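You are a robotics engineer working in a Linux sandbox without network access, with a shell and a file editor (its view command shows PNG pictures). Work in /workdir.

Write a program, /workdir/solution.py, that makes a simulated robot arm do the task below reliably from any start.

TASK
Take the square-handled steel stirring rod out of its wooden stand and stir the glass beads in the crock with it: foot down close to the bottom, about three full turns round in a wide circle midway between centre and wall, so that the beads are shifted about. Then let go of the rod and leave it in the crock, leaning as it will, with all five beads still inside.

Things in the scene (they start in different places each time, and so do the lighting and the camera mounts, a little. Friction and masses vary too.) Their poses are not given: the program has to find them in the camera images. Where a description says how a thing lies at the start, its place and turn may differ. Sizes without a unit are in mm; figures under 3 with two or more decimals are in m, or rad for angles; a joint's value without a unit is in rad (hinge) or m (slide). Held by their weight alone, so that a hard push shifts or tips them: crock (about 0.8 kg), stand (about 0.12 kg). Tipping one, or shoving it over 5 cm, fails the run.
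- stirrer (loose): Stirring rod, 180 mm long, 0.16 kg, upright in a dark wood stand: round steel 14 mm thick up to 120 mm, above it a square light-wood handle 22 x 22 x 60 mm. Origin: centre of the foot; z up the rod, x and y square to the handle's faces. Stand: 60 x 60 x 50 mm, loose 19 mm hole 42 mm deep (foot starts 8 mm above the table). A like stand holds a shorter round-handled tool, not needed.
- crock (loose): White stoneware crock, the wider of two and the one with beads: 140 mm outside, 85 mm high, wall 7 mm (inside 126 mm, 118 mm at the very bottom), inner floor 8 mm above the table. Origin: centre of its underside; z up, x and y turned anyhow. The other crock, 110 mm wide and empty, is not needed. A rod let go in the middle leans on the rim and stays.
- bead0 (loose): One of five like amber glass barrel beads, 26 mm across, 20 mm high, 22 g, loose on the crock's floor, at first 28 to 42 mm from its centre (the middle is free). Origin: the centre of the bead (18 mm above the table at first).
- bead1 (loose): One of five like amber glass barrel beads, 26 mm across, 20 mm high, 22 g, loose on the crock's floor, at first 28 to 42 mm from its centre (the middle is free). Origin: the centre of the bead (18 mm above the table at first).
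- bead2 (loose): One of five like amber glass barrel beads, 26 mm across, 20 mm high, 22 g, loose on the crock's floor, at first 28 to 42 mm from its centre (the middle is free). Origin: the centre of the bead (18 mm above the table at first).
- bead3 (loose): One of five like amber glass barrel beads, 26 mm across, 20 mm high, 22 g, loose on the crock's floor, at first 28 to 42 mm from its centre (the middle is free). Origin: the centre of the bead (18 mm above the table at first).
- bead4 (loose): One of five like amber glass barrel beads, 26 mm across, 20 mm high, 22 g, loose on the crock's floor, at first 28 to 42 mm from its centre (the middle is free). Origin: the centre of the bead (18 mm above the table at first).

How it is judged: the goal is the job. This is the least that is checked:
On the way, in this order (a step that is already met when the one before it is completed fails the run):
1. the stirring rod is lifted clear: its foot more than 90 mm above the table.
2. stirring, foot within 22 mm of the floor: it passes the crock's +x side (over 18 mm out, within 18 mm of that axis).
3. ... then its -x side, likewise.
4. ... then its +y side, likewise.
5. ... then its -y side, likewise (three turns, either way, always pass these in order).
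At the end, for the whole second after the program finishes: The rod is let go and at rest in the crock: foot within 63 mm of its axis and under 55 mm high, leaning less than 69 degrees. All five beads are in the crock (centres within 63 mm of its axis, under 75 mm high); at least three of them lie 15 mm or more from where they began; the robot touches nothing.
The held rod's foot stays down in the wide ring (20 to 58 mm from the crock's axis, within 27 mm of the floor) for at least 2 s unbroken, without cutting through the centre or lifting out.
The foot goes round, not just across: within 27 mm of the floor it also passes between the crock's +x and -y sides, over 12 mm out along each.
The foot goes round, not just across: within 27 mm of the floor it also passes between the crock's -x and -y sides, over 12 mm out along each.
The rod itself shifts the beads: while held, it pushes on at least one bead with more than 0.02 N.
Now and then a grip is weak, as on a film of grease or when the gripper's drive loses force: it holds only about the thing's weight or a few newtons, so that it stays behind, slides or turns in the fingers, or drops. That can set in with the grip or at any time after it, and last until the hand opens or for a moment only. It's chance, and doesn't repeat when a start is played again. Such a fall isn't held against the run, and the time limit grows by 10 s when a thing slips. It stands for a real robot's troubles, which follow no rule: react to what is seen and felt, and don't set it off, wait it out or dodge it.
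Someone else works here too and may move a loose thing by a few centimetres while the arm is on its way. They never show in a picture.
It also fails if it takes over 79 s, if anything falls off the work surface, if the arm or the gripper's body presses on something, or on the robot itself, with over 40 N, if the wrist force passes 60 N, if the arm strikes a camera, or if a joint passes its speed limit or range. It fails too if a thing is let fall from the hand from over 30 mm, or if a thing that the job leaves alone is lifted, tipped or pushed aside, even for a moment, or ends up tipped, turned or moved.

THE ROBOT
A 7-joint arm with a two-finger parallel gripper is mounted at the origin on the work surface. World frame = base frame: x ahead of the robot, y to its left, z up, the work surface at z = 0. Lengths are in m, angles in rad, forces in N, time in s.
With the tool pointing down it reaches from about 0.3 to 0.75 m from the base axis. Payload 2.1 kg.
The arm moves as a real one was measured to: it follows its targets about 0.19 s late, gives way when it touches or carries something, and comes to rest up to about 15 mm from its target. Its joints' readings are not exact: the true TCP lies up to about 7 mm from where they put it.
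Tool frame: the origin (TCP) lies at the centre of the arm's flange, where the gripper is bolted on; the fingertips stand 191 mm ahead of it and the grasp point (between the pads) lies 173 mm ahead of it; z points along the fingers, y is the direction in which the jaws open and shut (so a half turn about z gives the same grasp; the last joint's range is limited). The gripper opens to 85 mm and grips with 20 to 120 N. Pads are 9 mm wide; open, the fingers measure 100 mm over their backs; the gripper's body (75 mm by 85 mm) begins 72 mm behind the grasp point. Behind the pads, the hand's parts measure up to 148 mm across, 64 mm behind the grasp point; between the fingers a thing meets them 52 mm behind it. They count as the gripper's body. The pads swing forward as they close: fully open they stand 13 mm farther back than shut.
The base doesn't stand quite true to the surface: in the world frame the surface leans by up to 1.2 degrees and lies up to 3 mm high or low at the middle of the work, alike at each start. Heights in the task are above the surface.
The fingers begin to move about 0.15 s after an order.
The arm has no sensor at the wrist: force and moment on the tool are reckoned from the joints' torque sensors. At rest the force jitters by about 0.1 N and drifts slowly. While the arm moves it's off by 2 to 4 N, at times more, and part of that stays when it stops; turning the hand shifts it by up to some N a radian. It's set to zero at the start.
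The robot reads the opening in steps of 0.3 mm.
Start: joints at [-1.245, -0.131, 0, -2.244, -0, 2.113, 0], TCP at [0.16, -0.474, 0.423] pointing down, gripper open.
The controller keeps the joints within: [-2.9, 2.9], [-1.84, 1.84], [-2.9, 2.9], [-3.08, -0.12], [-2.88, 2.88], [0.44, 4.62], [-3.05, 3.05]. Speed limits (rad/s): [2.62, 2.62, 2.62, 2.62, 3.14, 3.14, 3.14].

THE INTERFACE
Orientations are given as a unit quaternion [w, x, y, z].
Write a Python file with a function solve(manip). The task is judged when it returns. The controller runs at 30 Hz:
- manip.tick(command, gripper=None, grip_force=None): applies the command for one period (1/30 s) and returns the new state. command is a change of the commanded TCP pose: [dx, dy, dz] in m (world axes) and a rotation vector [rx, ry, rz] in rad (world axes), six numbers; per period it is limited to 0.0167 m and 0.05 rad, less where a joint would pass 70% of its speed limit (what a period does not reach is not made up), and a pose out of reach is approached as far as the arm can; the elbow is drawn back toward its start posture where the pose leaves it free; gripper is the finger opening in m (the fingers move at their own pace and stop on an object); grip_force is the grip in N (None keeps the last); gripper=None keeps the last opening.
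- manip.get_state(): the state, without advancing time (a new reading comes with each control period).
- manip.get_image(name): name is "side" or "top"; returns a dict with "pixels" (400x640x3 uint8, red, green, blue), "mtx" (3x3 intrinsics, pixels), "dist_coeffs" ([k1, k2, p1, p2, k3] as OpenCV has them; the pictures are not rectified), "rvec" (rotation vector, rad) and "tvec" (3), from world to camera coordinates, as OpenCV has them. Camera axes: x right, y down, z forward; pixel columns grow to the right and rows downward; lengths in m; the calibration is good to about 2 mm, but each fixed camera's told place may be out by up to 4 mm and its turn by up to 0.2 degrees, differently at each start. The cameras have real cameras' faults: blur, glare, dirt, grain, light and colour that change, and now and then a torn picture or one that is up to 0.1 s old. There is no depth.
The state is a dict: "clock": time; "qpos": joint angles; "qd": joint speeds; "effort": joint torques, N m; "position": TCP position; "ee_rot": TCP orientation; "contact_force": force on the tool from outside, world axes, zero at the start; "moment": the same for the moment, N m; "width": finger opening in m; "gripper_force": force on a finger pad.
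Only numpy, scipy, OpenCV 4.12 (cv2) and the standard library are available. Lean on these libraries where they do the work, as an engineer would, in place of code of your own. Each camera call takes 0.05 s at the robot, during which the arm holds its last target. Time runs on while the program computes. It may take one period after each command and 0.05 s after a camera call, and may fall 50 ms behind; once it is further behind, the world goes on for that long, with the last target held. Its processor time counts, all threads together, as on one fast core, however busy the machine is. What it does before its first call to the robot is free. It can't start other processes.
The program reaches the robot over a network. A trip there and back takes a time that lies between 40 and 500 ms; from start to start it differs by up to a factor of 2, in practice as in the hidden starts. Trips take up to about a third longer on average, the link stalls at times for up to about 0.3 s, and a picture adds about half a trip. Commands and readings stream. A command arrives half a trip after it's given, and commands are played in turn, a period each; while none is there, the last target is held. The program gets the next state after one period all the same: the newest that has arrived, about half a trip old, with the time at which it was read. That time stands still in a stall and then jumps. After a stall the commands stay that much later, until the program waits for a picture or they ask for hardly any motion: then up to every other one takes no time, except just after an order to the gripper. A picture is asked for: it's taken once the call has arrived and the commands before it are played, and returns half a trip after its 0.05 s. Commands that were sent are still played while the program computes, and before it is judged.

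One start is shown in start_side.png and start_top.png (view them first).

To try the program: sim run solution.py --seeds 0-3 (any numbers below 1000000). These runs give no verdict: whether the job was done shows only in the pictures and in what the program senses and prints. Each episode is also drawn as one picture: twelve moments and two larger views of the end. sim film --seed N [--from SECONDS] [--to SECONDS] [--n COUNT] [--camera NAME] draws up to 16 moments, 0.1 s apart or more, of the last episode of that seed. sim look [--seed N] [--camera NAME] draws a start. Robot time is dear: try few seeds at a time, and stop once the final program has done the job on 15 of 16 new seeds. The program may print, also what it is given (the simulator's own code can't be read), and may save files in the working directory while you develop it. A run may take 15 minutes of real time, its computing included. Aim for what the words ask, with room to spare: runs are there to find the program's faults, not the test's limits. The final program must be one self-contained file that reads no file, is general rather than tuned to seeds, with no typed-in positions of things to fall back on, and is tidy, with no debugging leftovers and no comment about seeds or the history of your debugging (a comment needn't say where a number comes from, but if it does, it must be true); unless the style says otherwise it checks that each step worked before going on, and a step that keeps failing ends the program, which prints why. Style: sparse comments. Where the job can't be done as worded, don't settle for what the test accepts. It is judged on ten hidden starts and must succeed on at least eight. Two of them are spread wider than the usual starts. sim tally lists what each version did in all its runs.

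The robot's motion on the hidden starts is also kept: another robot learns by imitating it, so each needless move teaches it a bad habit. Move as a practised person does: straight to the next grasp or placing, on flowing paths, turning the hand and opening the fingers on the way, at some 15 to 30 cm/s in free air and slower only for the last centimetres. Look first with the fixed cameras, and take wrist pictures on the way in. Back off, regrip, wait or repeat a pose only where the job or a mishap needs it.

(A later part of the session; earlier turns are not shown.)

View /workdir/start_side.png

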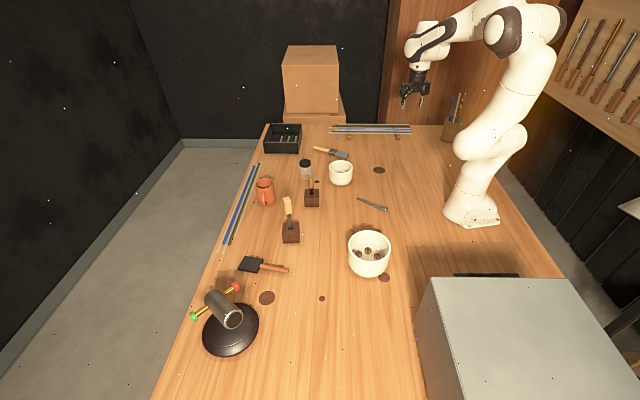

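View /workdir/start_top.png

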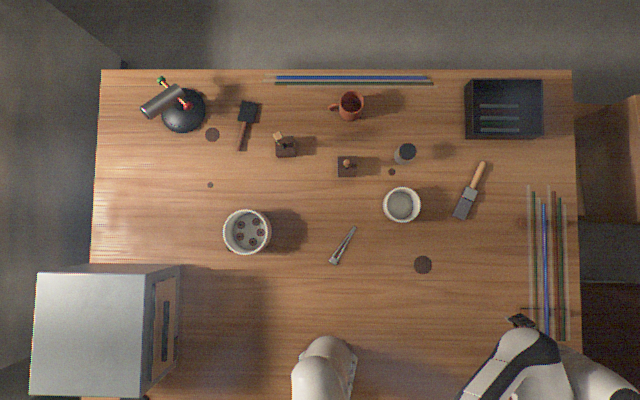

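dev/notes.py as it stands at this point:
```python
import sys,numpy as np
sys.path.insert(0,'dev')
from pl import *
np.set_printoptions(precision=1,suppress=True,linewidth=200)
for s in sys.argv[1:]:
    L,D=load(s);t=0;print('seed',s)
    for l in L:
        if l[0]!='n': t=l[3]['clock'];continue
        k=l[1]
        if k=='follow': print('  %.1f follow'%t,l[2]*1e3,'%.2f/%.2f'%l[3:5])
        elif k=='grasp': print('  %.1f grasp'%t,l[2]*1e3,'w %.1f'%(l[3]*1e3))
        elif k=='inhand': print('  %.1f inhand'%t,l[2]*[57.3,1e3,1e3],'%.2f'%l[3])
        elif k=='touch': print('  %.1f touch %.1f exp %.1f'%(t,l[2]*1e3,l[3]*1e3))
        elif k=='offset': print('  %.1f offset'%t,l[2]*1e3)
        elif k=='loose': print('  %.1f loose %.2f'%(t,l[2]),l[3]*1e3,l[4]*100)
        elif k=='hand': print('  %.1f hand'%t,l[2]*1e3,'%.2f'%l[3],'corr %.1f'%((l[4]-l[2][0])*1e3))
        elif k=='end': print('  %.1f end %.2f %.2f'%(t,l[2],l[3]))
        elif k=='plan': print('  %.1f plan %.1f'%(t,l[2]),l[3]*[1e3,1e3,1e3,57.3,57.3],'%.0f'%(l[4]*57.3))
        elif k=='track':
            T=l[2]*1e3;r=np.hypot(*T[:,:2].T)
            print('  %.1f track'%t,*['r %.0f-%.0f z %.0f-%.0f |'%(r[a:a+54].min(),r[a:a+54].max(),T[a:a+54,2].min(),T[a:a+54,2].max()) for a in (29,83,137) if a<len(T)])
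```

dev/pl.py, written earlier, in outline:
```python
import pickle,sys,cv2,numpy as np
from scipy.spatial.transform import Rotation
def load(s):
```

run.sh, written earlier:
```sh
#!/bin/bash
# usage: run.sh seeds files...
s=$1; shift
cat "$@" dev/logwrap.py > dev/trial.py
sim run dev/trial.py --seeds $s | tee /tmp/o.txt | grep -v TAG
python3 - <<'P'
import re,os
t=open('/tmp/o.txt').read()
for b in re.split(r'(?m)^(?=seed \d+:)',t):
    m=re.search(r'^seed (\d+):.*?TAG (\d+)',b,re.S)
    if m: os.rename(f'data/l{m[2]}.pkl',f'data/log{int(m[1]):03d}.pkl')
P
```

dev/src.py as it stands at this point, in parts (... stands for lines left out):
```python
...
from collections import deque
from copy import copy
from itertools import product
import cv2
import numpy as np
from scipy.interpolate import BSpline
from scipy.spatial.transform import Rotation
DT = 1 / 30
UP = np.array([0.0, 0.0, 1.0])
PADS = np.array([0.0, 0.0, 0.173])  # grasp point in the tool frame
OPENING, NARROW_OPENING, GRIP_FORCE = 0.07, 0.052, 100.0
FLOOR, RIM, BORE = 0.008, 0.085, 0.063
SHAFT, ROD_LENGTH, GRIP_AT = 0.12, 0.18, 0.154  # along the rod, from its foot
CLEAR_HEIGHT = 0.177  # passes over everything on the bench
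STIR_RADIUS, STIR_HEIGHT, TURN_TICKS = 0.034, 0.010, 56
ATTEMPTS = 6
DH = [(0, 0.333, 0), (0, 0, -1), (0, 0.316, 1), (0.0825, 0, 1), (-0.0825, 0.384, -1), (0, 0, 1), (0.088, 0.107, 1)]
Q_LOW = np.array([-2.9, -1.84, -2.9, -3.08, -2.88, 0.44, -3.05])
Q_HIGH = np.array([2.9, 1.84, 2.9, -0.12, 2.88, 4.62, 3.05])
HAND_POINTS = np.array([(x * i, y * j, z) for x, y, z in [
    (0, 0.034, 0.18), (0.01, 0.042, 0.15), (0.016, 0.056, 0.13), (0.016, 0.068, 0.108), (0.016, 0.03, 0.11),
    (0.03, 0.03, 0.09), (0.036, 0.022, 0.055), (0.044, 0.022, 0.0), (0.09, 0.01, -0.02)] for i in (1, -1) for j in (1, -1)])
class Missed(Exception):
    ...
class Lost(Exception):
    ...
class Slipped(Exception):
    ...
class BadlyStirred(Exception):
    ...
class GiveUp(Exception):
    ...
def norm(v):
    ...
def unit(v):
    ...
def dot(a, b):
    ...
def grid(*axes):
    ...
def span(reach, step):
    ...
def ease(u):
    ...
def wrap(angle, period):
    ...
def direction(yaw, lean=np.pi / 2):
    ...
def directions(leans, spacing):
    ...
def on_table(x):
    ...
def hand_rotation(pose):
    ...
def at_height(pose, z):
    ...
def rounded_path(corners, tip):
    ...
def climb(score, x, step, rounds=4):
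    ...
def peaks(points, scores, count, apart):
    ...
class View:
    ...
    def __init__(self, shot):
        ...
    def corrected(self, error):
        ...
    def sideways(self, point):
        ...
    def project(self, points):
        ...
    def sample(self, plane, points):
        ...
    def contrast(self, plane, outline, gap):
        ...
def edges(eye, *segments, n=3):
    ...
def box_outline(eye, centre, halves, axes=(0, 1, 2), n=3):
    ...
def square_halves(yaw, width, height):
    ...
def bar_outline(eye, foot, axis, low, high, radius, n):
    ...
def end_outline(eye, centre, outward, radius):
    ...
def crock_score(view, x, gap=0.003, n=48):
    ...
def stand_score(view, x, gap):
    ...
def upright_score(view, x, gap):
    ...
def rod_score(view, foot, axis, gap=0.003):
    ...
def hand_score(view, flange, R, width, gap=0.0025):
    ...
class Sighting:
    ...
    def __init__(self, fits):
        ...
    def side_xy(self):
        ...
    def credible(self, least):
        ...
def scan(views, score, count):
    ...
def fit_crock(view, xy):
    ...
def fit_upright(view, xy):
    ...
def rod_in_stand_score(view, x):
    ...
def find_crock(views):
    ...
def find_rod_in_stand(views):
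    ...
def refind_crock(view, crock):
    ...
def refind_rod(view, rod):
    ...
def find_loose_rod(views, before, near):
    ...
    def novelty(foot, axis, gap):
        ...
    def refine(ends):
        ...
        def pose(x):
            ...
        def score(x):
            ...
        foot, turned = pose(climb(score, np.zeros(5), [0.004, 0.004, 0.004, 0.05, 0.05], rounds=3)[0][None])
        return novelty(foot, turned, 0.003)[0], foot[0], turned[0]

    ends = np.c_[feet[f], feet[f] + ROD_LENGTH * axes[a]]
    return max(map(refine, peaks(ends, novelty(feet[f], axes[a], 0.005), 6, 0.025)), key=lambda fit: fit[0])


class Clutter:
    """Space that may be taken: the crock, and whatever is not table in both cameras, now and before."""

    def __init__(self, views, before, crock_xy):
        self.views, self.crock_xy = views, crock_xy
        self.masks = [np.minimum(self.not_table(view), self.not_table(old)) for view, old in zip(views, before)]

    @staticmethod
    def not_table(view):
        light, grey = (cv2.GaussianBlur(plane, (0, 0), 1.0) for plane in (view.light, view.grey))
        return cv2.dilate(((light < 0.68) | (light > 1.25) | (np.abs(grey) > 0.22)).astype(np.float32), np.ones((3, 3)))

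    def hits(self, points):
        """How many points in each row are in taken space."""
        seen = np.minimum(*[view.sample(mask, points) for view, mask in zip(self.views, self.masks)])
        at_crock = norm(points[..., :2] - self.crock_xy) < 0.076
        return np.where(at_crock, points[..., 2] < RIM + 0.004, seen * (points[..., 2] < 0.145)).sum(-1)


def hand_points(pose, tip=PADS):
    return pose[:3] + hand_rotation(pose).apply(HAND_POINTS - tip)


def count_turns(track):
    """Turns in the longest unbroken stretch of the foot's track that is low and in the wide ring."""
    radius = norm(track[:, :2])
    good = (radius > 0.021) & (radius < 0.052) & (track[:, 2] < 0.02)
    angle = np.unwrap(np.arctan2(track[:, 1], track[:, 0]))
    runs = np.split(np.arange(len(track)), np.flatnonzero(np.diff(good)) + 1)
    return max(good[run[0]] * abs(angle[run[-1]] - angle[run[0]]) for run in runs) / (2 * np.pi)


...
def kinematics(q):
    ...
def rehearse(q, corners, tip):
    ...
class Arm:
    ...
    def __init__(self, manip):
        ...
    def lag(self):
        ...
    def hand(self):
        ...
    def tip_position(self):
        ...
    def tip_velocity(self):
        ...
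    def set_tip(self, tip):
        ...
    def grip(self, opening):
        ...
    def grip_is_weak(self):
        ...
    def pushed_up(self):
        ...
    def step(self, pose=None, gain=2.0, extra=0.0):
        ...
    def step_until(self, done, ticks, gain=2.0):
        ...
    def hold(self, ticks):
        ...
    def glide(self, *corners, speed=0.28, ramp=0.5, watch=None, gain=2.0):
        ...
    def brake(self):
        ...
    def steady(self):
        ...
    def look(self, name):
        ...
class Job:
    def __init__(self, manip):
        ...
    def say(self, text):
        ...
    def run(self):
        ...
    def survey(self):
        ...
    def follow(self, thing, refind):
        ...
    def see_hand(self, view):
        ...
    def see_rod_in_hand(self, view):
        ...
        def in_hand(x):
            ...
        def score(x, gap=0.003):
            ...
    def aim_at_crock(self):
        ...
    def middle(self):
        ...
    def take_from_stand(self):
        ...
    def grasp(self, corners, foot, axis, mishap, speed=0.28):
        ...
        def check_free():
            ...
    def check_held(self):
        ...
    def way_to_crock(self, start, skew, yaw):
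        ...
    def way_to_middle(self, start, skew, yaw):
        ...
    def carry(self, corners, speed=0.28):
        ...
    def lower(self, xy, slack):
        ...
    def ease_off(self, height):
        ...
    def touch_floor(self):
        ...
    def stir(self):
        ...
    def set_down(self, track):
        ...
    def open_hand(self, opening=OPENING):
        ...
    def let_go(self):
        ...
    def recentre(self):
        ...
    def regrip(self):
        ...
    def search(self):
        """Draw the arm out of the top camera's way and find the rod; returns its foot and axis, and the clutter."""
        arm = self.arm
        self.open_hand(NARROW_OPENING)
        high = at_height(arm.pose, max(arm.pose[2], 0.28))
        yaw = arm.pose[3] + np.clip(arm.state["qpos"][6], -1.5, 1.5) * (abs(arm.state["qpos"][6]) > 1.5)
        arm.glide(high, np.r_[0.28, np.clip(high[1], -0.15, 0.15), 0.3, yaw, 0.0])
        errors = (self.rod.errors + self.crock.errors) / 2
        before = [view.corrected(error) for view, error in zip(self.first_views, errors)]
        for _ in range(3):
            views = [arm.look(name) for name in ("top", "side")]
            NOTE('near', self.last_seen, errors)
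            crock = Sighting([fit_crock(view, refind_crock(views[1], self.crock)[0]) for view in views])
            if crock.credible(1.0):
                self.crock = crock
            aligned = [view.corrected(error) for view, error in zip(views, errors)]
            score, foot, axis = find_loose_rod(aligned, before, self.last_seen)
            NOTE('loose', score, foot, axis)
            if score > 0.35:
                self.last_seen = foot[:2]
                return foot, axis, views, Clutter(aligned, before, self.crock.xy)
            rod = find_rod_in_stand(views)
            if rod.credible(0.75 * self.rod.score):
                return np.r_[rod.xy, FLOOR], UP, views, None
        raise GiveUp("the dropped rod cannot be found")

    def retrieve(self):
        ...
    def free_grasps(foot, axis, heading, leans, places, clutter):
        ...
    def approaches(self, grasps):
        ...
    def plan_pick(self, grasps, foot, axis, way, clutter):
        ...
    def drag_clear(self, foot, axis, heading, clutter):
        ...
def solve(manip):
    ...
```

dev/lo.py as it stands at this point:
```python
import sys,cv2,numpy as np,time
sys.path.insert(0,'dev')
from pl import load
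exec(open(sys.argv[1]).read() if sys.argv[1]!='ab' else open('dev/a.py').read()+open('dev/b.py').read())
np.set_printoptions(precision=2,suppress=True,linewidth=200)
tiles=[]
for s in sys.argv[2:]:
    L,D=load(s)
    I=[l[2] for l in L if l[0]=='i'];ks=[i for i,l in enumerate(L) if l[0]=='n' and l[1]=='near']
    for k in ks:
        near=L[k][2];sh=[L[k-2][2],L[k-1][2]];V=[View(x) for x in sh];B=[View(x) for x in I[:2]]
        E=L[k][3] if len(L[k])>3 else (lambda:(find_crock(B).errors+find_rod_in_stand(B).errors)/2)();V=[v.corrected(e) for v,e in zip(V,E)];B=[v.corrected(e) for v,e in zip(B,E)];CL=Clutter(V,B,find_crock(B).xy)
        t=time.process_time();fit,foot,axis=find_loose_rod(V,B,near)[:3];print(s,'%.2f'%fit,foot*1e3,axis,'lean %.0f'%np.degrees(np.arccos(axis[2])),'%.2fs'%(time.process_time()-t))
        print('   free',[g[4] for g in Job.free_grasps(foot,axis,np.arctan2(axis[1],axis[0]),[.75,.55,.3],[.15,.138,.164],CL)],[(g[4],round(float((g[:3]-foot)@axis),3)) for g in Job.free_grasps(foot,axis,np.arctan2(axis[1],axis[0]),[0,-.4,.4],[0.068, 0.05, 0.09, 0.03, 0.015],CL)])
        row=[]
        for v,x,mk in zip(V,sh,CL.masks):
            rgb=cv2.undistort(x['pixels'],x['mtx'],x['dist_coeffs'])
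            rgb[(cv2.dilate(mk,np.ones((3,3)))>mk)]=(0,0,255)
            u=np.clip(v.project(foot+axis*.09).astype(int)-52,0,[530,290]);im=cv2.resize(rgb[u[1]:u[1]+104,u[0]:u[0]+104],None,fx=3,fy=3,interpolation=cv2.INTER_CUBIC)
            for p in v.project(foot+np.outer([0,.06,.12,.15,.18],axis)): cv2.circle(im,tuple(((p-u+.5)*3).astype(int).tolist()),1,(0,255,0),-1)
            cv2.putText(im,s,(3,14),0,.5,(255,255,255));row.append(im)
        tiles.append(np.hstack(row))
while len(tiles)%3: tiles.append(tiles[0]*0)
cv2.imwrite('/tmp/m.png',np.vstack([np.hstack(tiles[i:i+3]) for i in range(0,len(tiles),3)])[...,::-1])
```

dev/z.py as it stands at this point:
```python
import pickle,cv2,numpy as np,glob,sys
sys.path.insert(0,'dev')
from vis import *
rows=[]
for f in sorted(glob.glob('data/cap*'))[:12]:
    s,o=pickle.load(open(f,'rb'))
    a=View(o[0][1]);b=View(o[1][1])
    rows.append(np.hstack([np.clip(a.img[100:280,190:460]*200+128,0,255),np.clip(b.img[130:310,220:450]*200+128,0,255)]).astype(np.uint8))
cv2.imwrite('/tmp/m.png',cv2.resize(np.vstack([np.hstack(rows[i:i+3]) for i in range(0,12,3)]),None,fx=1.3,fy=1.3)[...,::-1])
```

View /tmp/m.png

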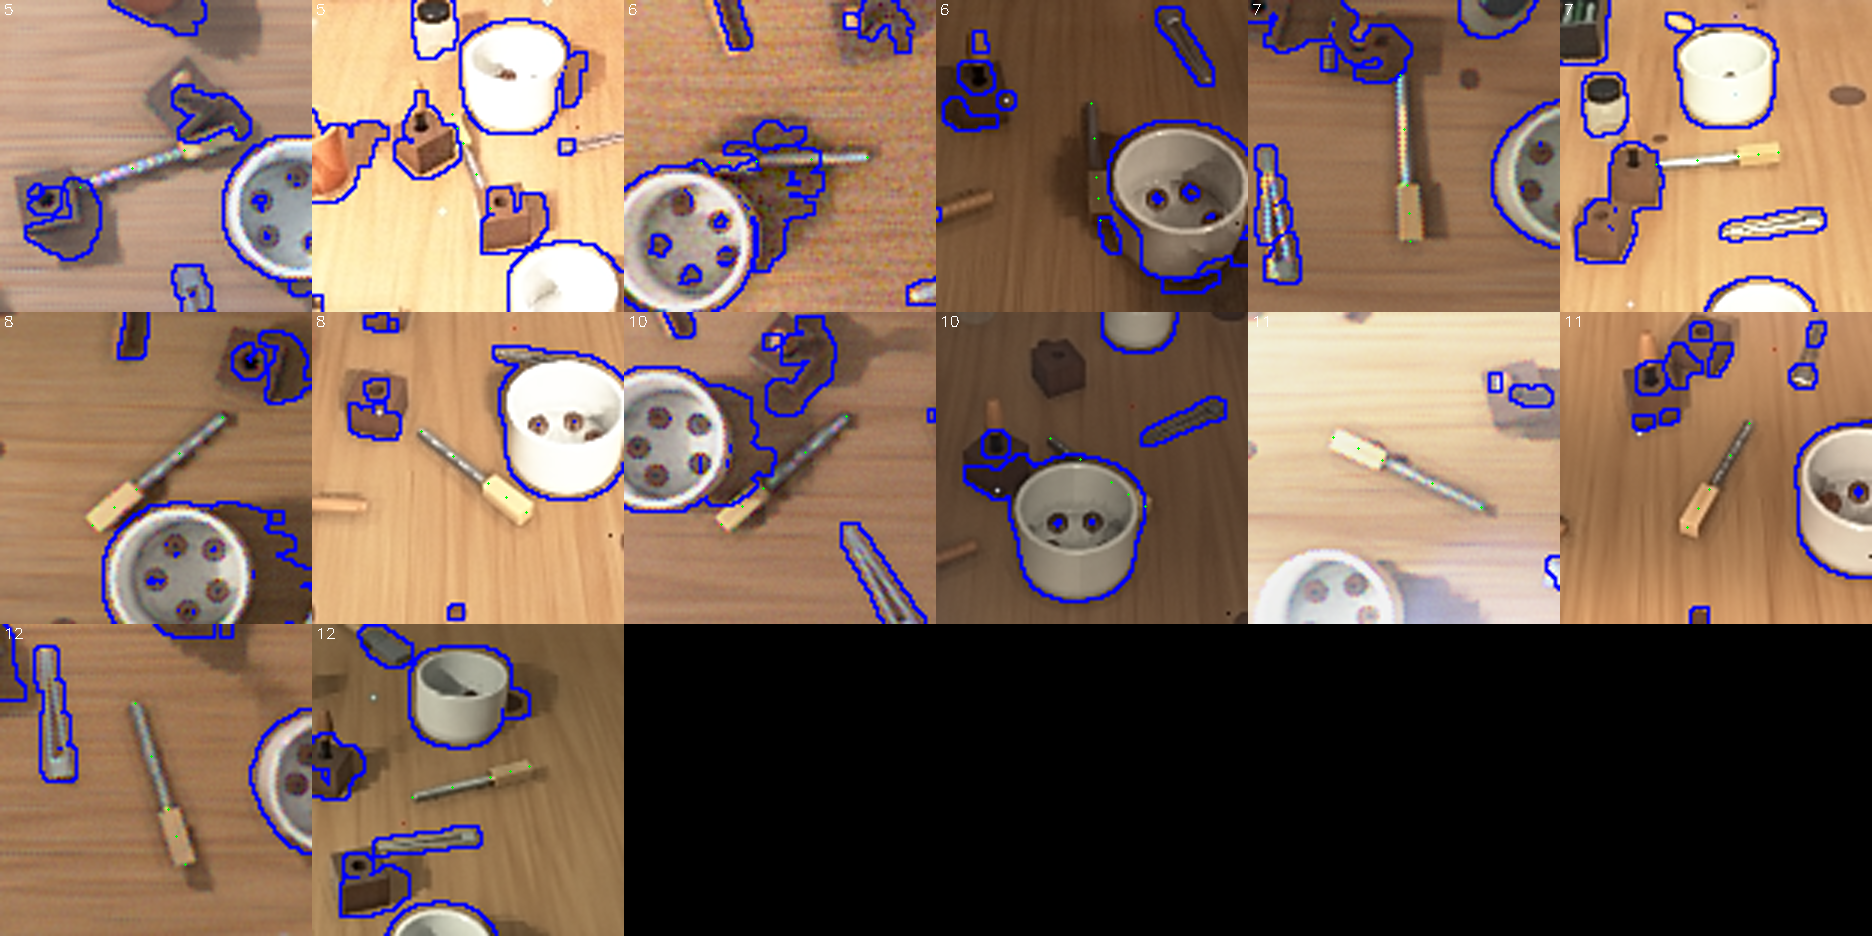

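```bash
cd /workdir; python3 - <<'E'
s=open('dev/src.py').read()
a=s.index('class Clutter:');b=s.index('def hand_points')
s=s[:a]+'''class Clutter:
    """Space that may be taken: the crock, the stands, and whatever else is not table in both cameras."""

    def __init__(self, views, before, crock_xy, empty_stand_xy):
        self.views, self.crock_xy = views, crock_xy
        self.masks = [np.minimum(self.not_table(view), self.not_table(old)) for view, old in zip(views, before)]
        stands = list(scan(views, lambda view, x: stand_score(view, x, 0.008), 3))
        other = next(xy for xy in stands if norm(xy - empty_stand_xy) > 0.05 or xy is stands[-1])
        self.posts = [(crock_xy, 0.076, RIM + 0.004), (empty_stand_xy, 0.044, 0.055), (other, 0.046, 0.055), (other, 0.026, 0.145)]

    @staticmethod
    def not_table(view):
        light, grey = (cv2.GaussianBlur(plane, (0, 0), 1.0) for plane in (view.light, view.grey))
        return cv2.dilate(((light < 0.68) | (light > 1.25) | (np.abs(grey) > 0.22)).astype(np.float32), np.ones((3, 3)))

    def hits(self, points):
        """How many points in each row are in taken space."""
        xy, z = points[..., :2], points[..., 2]
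        taken = np.minimum(*[view.sample(mask, points) for view, mask in zip(self.views, self.masks)])
        taken *= (z < 0.11) & (norm(xy - self.crock_xy) > 0.076)
        for centre, radius, height in self.posts:
            taken = np.maximum(taken, (norm(xy - centre) < radius) & (z < height))
        return taken.sum(-1)


'''+s[b:]
s=s.replace("Clutter(aligned, before, self.crock.xy)","Clutter(aligned, before, self.crock.xy, self.rod.xy)")
open('dev/src.py','w').write(s)
s=open('dev/lo.py').read()
s=s.replace("find_crock(B).xy)","find_crock(B).xy,find_rod_in_stand(B).xy);print(CL.posts[2][0])")
open('dev/lo.py','w').write(s)
s=open('dev/logwrap.py').read()
s=s.replace("    tag=","""    if globals().get('AFTER'):
        log.append(('n','after'))
        for i in range(8): M().get_image('side')
        for i in range(50):
            p=manip.get_state()['position']; d=np.array([.25,-.1,.5])-p; d=d/np.linalg.norm(d)*min(.009,.001*i,np.linalg.norm(d)/8)
            manip.tick(np.r_[d if i>6 else [0,0,.005],0,0,0])
        M().get_image('top')
    tag=""")
open('dev/logwrap.py','w').write(s)
E
echo "AFTER=1" > dev/after.py
OMP_NUM_THREADS=1 python3 dev/lo.py dev/src.py 5 6 7 8 10 11 12 | grep -v free; mkdir -p data/old; cp data/log0* data/old/
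dev/run.sh 6-8 dev/src.py dev/at.py dev/h_drop.py | grep -v -e printed; python3 dev/notes.py 6 7 8
```

```text
[ 0.66 -0.  ]
5 1.09 [577.22 106.23   4.15] [ 0.32 -0.94  0.12] lean 83 1.16s
[0.75 0.3 ]
6 1.09 [517.79 107.     5.65] [-0.05  1.   -0.02] lean 91 1.28s
[0.76 0.24]
7 1.39 [ 602.51 -127.25    7.56] [-1.   -0.08  0.02] lean 89 1.22s
[0.77 0.25]
8 1.58 [591.69 153.26   5.88] [-0.67  0.74  0.05] lean 87 1.19s
[0.78 0.28]
10 1.19 [582.82  27.71   6.4 ] [-0.68  0.74  0.05] lean 87 0.92s
[0.6  0.09]
11 1.26 [484.45 135.19   5.01] [0.43 0.9  0.04] lean 88 0.96s
[ 0.58 -0.09]
12 1.46 [460.58 -49.23   4.63] [-0.95 -0.3   0.07] lean 86 0.95s
seed 6: ran (30.39 s, 1.32 s of it while the program computed)
  peaks (forces smoothed over 0.04 s; joint_speed as a share of its limit): {'wrist_N': 9.59, 'joint_speed': 0.43}
      0.3 s  rod at [ 0.653 -0.155], crock at [0.427 0.29 ]
    INJECT drop 54 6.5417
      7.4 s  the rod has left the fingers
      9.4 s  rod found with its foot at [0.537 0.083], leaning 90 degrees
     27.6 s  stirred 3.1 turns; the crock moved 2 mm
     29.0 s  the rod is left standing in the crock
seed 7: ran (58.89 s, 2.8 s of it while the program computed)
  peaks (forces smoothed over 0.04 s; joint_speed as a share of its limit): {'wrist_N': 26.15, 'joint_speed': 0.7}
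      0.3 s  rod at [0.662 0.034], crock at [ 0.496 -0.301]
    INJECT drop 38 6.825
      7.6 s  the rod has left the fingers
      9.8 s  rod found with its foot at [ 0.626 -0.162], leaning 90 degrees
     14.0 s  the fingers closed to 5 mm, not on the rod
     16.8 s  rod found with its foot at [ 0.626 -0.163], leaning 90 degrees
     20.3 s  the fingers closed to 5 mm, not on the rod
     22.9 s  rod found with its foot at [ 0.633 -0.178], leaning 88 degrees
     39.5 s  the crock has moved 57 mm
     49.1 s  the crock has moved 54 mm
     57.5 s  the rod gives way in the fingers
    Gave up: 6 attempts failed; in the last, the rod gives way in the fingers
seed 8: ran (29.14 s, 1.59 s of it while the program computed)
  peaks (forces smoothed over 0.04 s; joint_speed as a share of its limit): {'wrist_N': 6.57, 'joint_speed': 0.42}
      0.2 s  rod at [0.64  0.123], crock at [0.419 0.186]
    INJECT drop 29 6.6833
      7.5 s  the rod has left the fingers
      9.3 s  rod found with its foot at [0.603 0.13 ], leaning 89 degrees
     26.4 s  stirred 3.2 turns; the crock moved 6 mm
     27.7 s  the rod is left standing in the crock
seed 6 drawn, picture: /workdir/pics/film_48_6.png
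seed 7 drawn, picture: /workdir/pics/film_48_7.png
seed 8 drawn, picture: /workdir/pics/film_48_8.png
3 run
seed 6
  3.4 follow [0. 0.] 0.66/0.66
  3.4 hand [ 5. 12.] 0.37 corr -5.5
  4.9 grasp [-4.5 -1.2  0. ] w 20.0
  9.4 loose 1.49 [537.1  83.3   6.3] [32.2 94.7 -0.2]
  9.4 plan 9.1 [585.4 225.3  18.   71.2  31.5] 161
  14.3 grasp [ 0.6 -4.5  2.8] w 18.1
  18.3 follow [0. 0.] 1.10/1.12
  18.3 inhand [-2.1 -7.  -3. ] 0.60
  18.3 offset [ 3.  -0.5]
  20.0 touch 0.4 exp 8.0
  26.7 track r 25-35 z 4-8 | r 29-40 z 6-9 | r 28-39 z 6-10 |
  27.2 touch 0.4 exp 0.4
  27.6 follow [-0.5 -2. ] 0.95/1.12
  27.6 inhand [ -2.1 -10.   -3.5] 0.48
  29.0 end 0.49 0.49
seed 7
  4.2 follow [0. 0.] 0.60/0.60
  4.2 hand [2. 4.] 0.41 corr -3.9
  5.7 grasp [-2.   1.6 -0.8] w 21.1
  9.8 loose 1.44 [ 625.7 -162.4    9.7] [-100.     1.5    0. ]
  9.8 plan 43.4 [ 461.7 -159.8   18.    -0.9  -31.5] -136
  16.8 loose 1.37 [ 626.2 -162.5   10.4] [-100.     1.7   -0.2]
  16.8 plan 28.8 [ 462.2 -159.7   18.    -1.   -31.5] -136
  22.9 loose 1.51 [ 632.6 -177.9    8. ] [-99.8   4.2   3.5]
  22.9 plan 34.9 [ 468.9 -171.    18.    -2.4  -43. ] 43
  27.0 grasp [-12.8  -7.1  -8.5] w 18.9
  30.4 follow [-17.5 -26.5] 0.86/0.91
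  30.6 follow [-18.  -26.5] 0.84/0.91
  30.6 inhand [ 0.4 14.   0. ] 0.49
  30.6 offset [ 1.4 -0. ]
  31.9 touch -3.0 exp 8.0
  38.6 track r 53-92 z -0-1 | r 49-90 z 0-1 | r 47-89 z 0-1 |
  39.1 touch -3.4 exp -3.0
  39.4 follow [-40. -40.] 0.74/0.91
  39.5 follow [-40. -40.] 0.74/0.91
  39.5 inhand [-2.5 -3.   0. ] 0.44
  40.9 touch -3.5 exp -3.0
  47.6 track r 56-91 z 0-1 | r 49-88 z 1-1 | r 48-88 z 0-1 |
  48.4 touch -3.5 exp -3.5
  49.0 follow [-47. -27.] 0.81/0.91
  49.1 follow [-47. -27.] 0.81/0.91
  49.1 inhand [-0.4 -7.  -3. ] 0.38
  50.5 touch -10.8 exp -3.5
  57.2 track r 49-94 z -12--5 | r 46-93 z -13--9 | r 44-92 z -13--10 |
seed 8
  4.4 follow [0. 1.] 0.68/0.69
  4.4 hand [4. 6.] 0.40 corr -2.9
  5.9 grasp [-2.4  0.3 -0.8] w 20.0
  9.3 loose 1.43 [603.2 129.7  10.2] [-26.5  96.4   1.7]
  9.3 plan 7.8 [563.5 274.3  18.  105.4  43. ] 150
  14.3 grasp [ 2.8 -1.9  2.7] w 17.8
  17.5 follow [0.5 0. ] 1.13/1.16
  17.5 inhand [-0.4 -7.   2.5] 0.60
  17.5 offset [ 2.8 -0.5]
  18.9 touch 5.4 exp 8.0
  25.6 track r 27-37 z 1-7 | r 29-39 z 3-10 | r 30-38 z 6-10 |
  26.1 touch 5.6 exp 5.4
  26.4 follow [1. 6.] 1.07/1.16
  26.4 inhand [ -0.4 -11.    4. ] 0.46
  27.7 end 0.52 0.49
```

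```bash
cd /workdir; cat > dev/pq.py <<'E'
import sys;sys.path.insert(0,'dev')
from pl import *
L,D=load(sys.argv[1]);t=D['clock'];idx=np.maximum(np.arange(len(t))-9,0)
cv2.imwrite('/tmp/p.png',np.vstack([plot(t,D['position'],'pos'),plot(t,(D['position']-D['cmd'][idx])*1e3,'err'),plot(t,np.degrees((D['R']*D['Rc'][idx].inv()).as_rotvec()),'rot err'),plot(t,D['qpos'][:,:4],'q1-4'),plot(t,D['qpos'][:,4:],'q5-7'),plot(t,D['contact_force'],'F')]))
E
python3 dev/pq.py 7
```

View /tmp/p.png

View /workdir/pics/film_48_6.png

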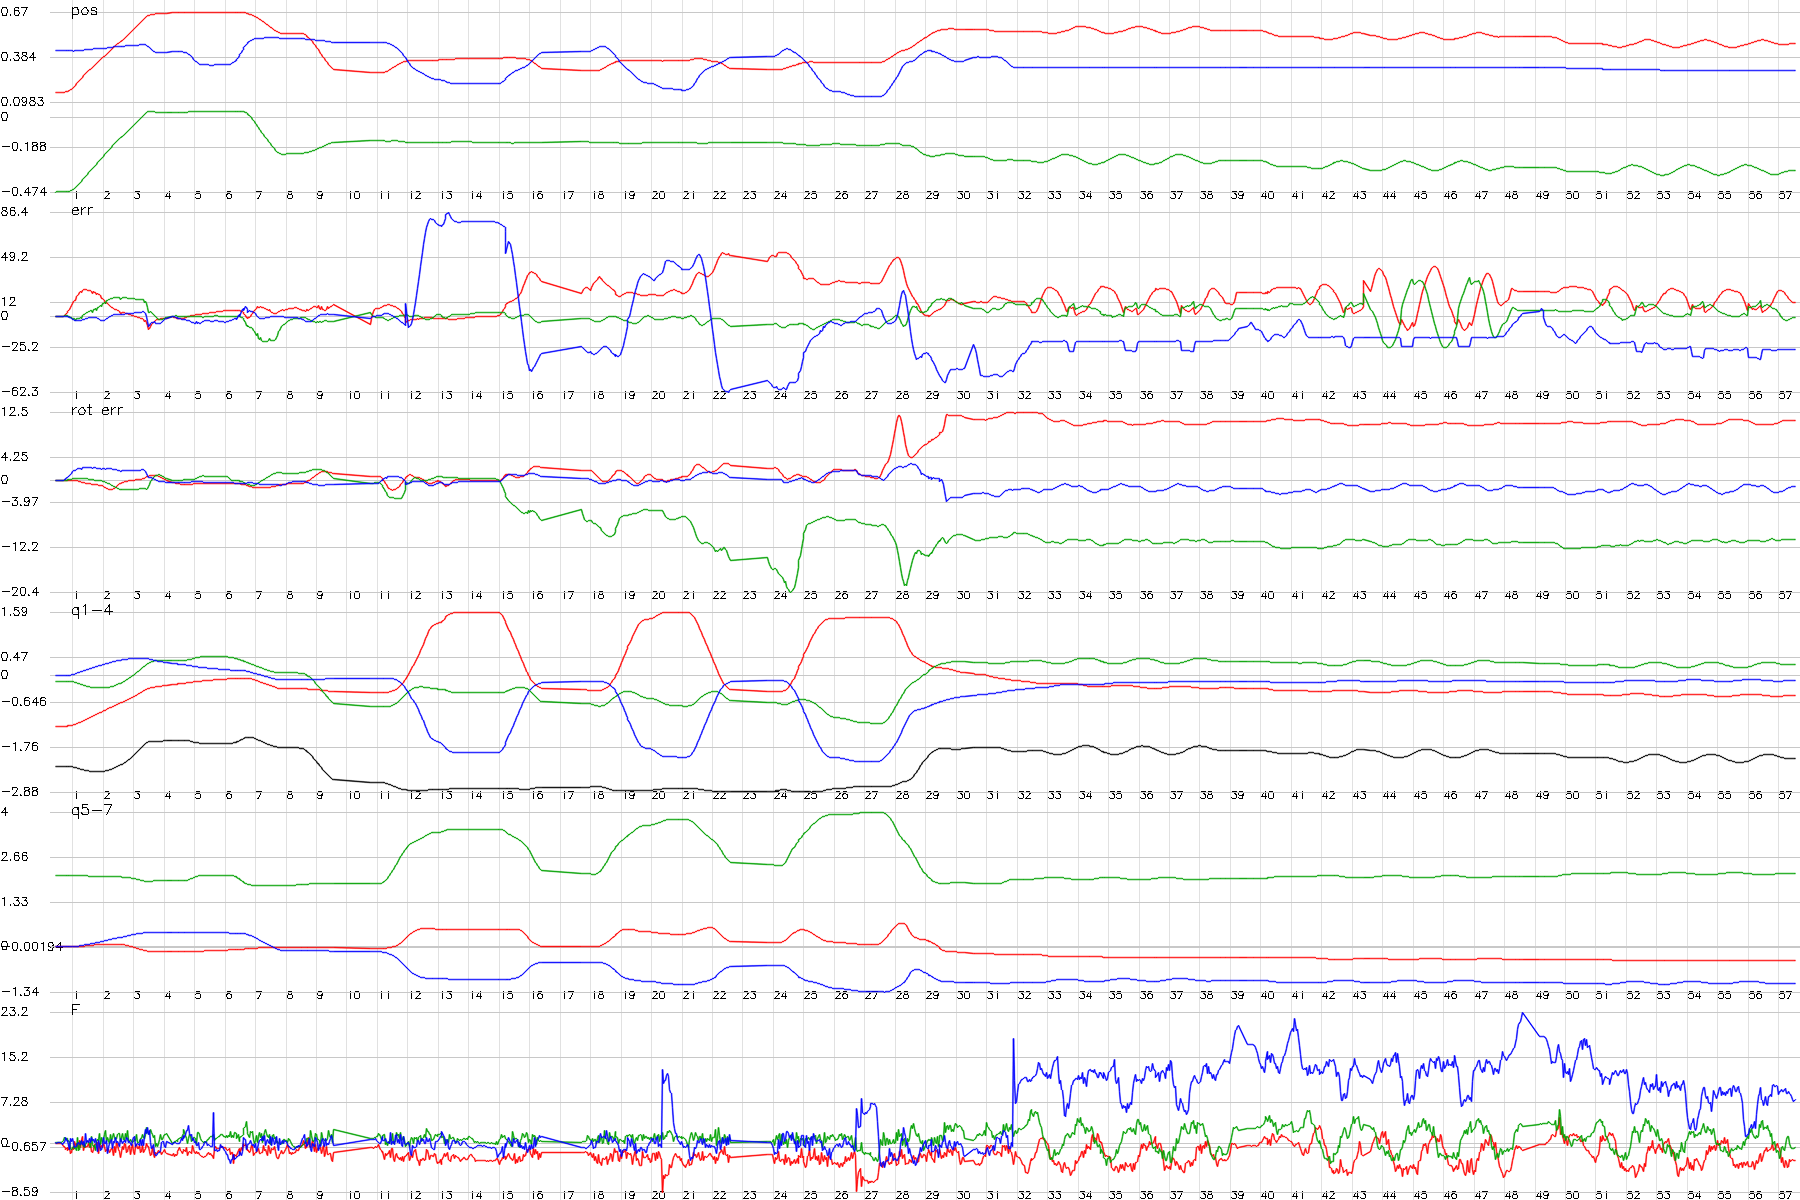

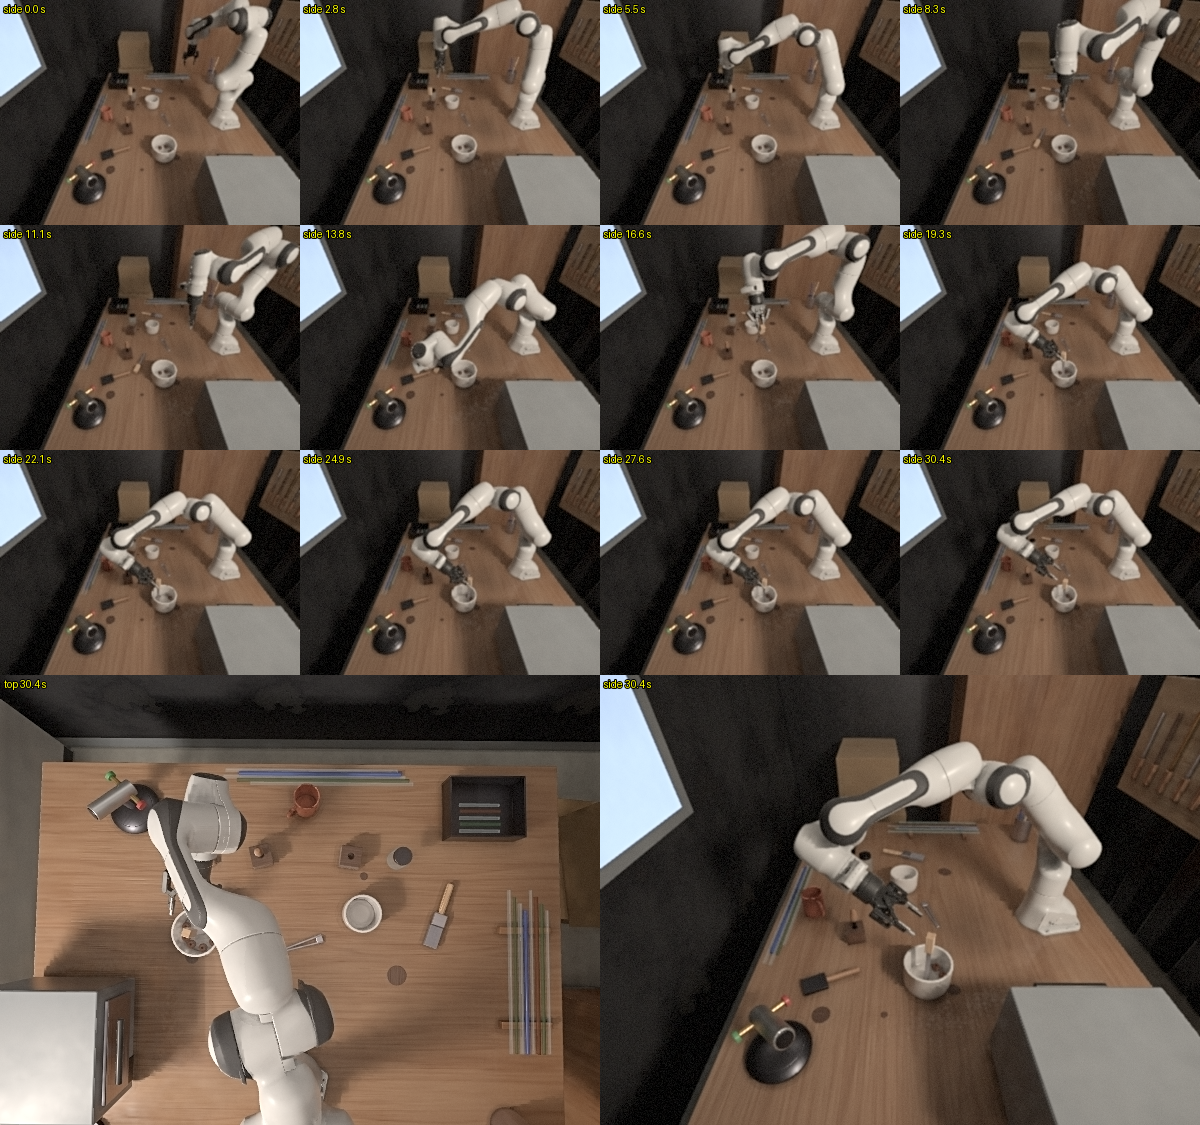

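```bash
cd /workdir; cat > dev/t5.py <<'E'
import pickle,glob,sys,time
exec(open('dev/src.py').read())
tiles=[]
def other_stand(views,own):
    def score(view,x):
        brown=view.dark-np.abs(view.grey)
        return view.contrast(brown,box_outline(view.eye,on_table(x)+.025*UP,square_halves(x[:,2],.06,.05)),.008)*(norm(x[:,:2]-own)>.055)
    return next(scan(views,score,1))
for f in sorted(glob.glob('data/cap*')):
    s,o=pickle.load(open(f,'rb'))
    V=[View(o[2][1]),View(o[3][1])];r=find_rod_in_stand(V);xy=other_stand(V,r.xy)
    im=cv2.undistort(o[2][1]['pixels'],o[2][1]['mtx'],o[2][1]['dist_coeffs'])
    cv2.circle(im,tuple(V[0].project(np.r_[xy,.05]).astype(int).tolist()),14,(0,255,0))
    tiles.append(im[60:240,170:470]);print('%.2f'%r.score,end=' ')
cv2.imwrite('/tmp/m.png',np.vstack([np.hstack(tiles[i:i+6]) for i in range(0,30,6)])[...,::-1])
E
OMP_NUM_THREADS=1 python3 dev/t5.py
```

View /tmp/m.png

```text
1.25 1.05 1.26 1.33 1.19 0.89 1.30 1.19 1.30 1.22 1.29 1.13 1.06 1.06 1.17 0.87 1.19 1.27 1.11 1.17 1.22 1.09 1.24 1.24 1.35 1.21 0.98 1.19 1.13 1.18
```

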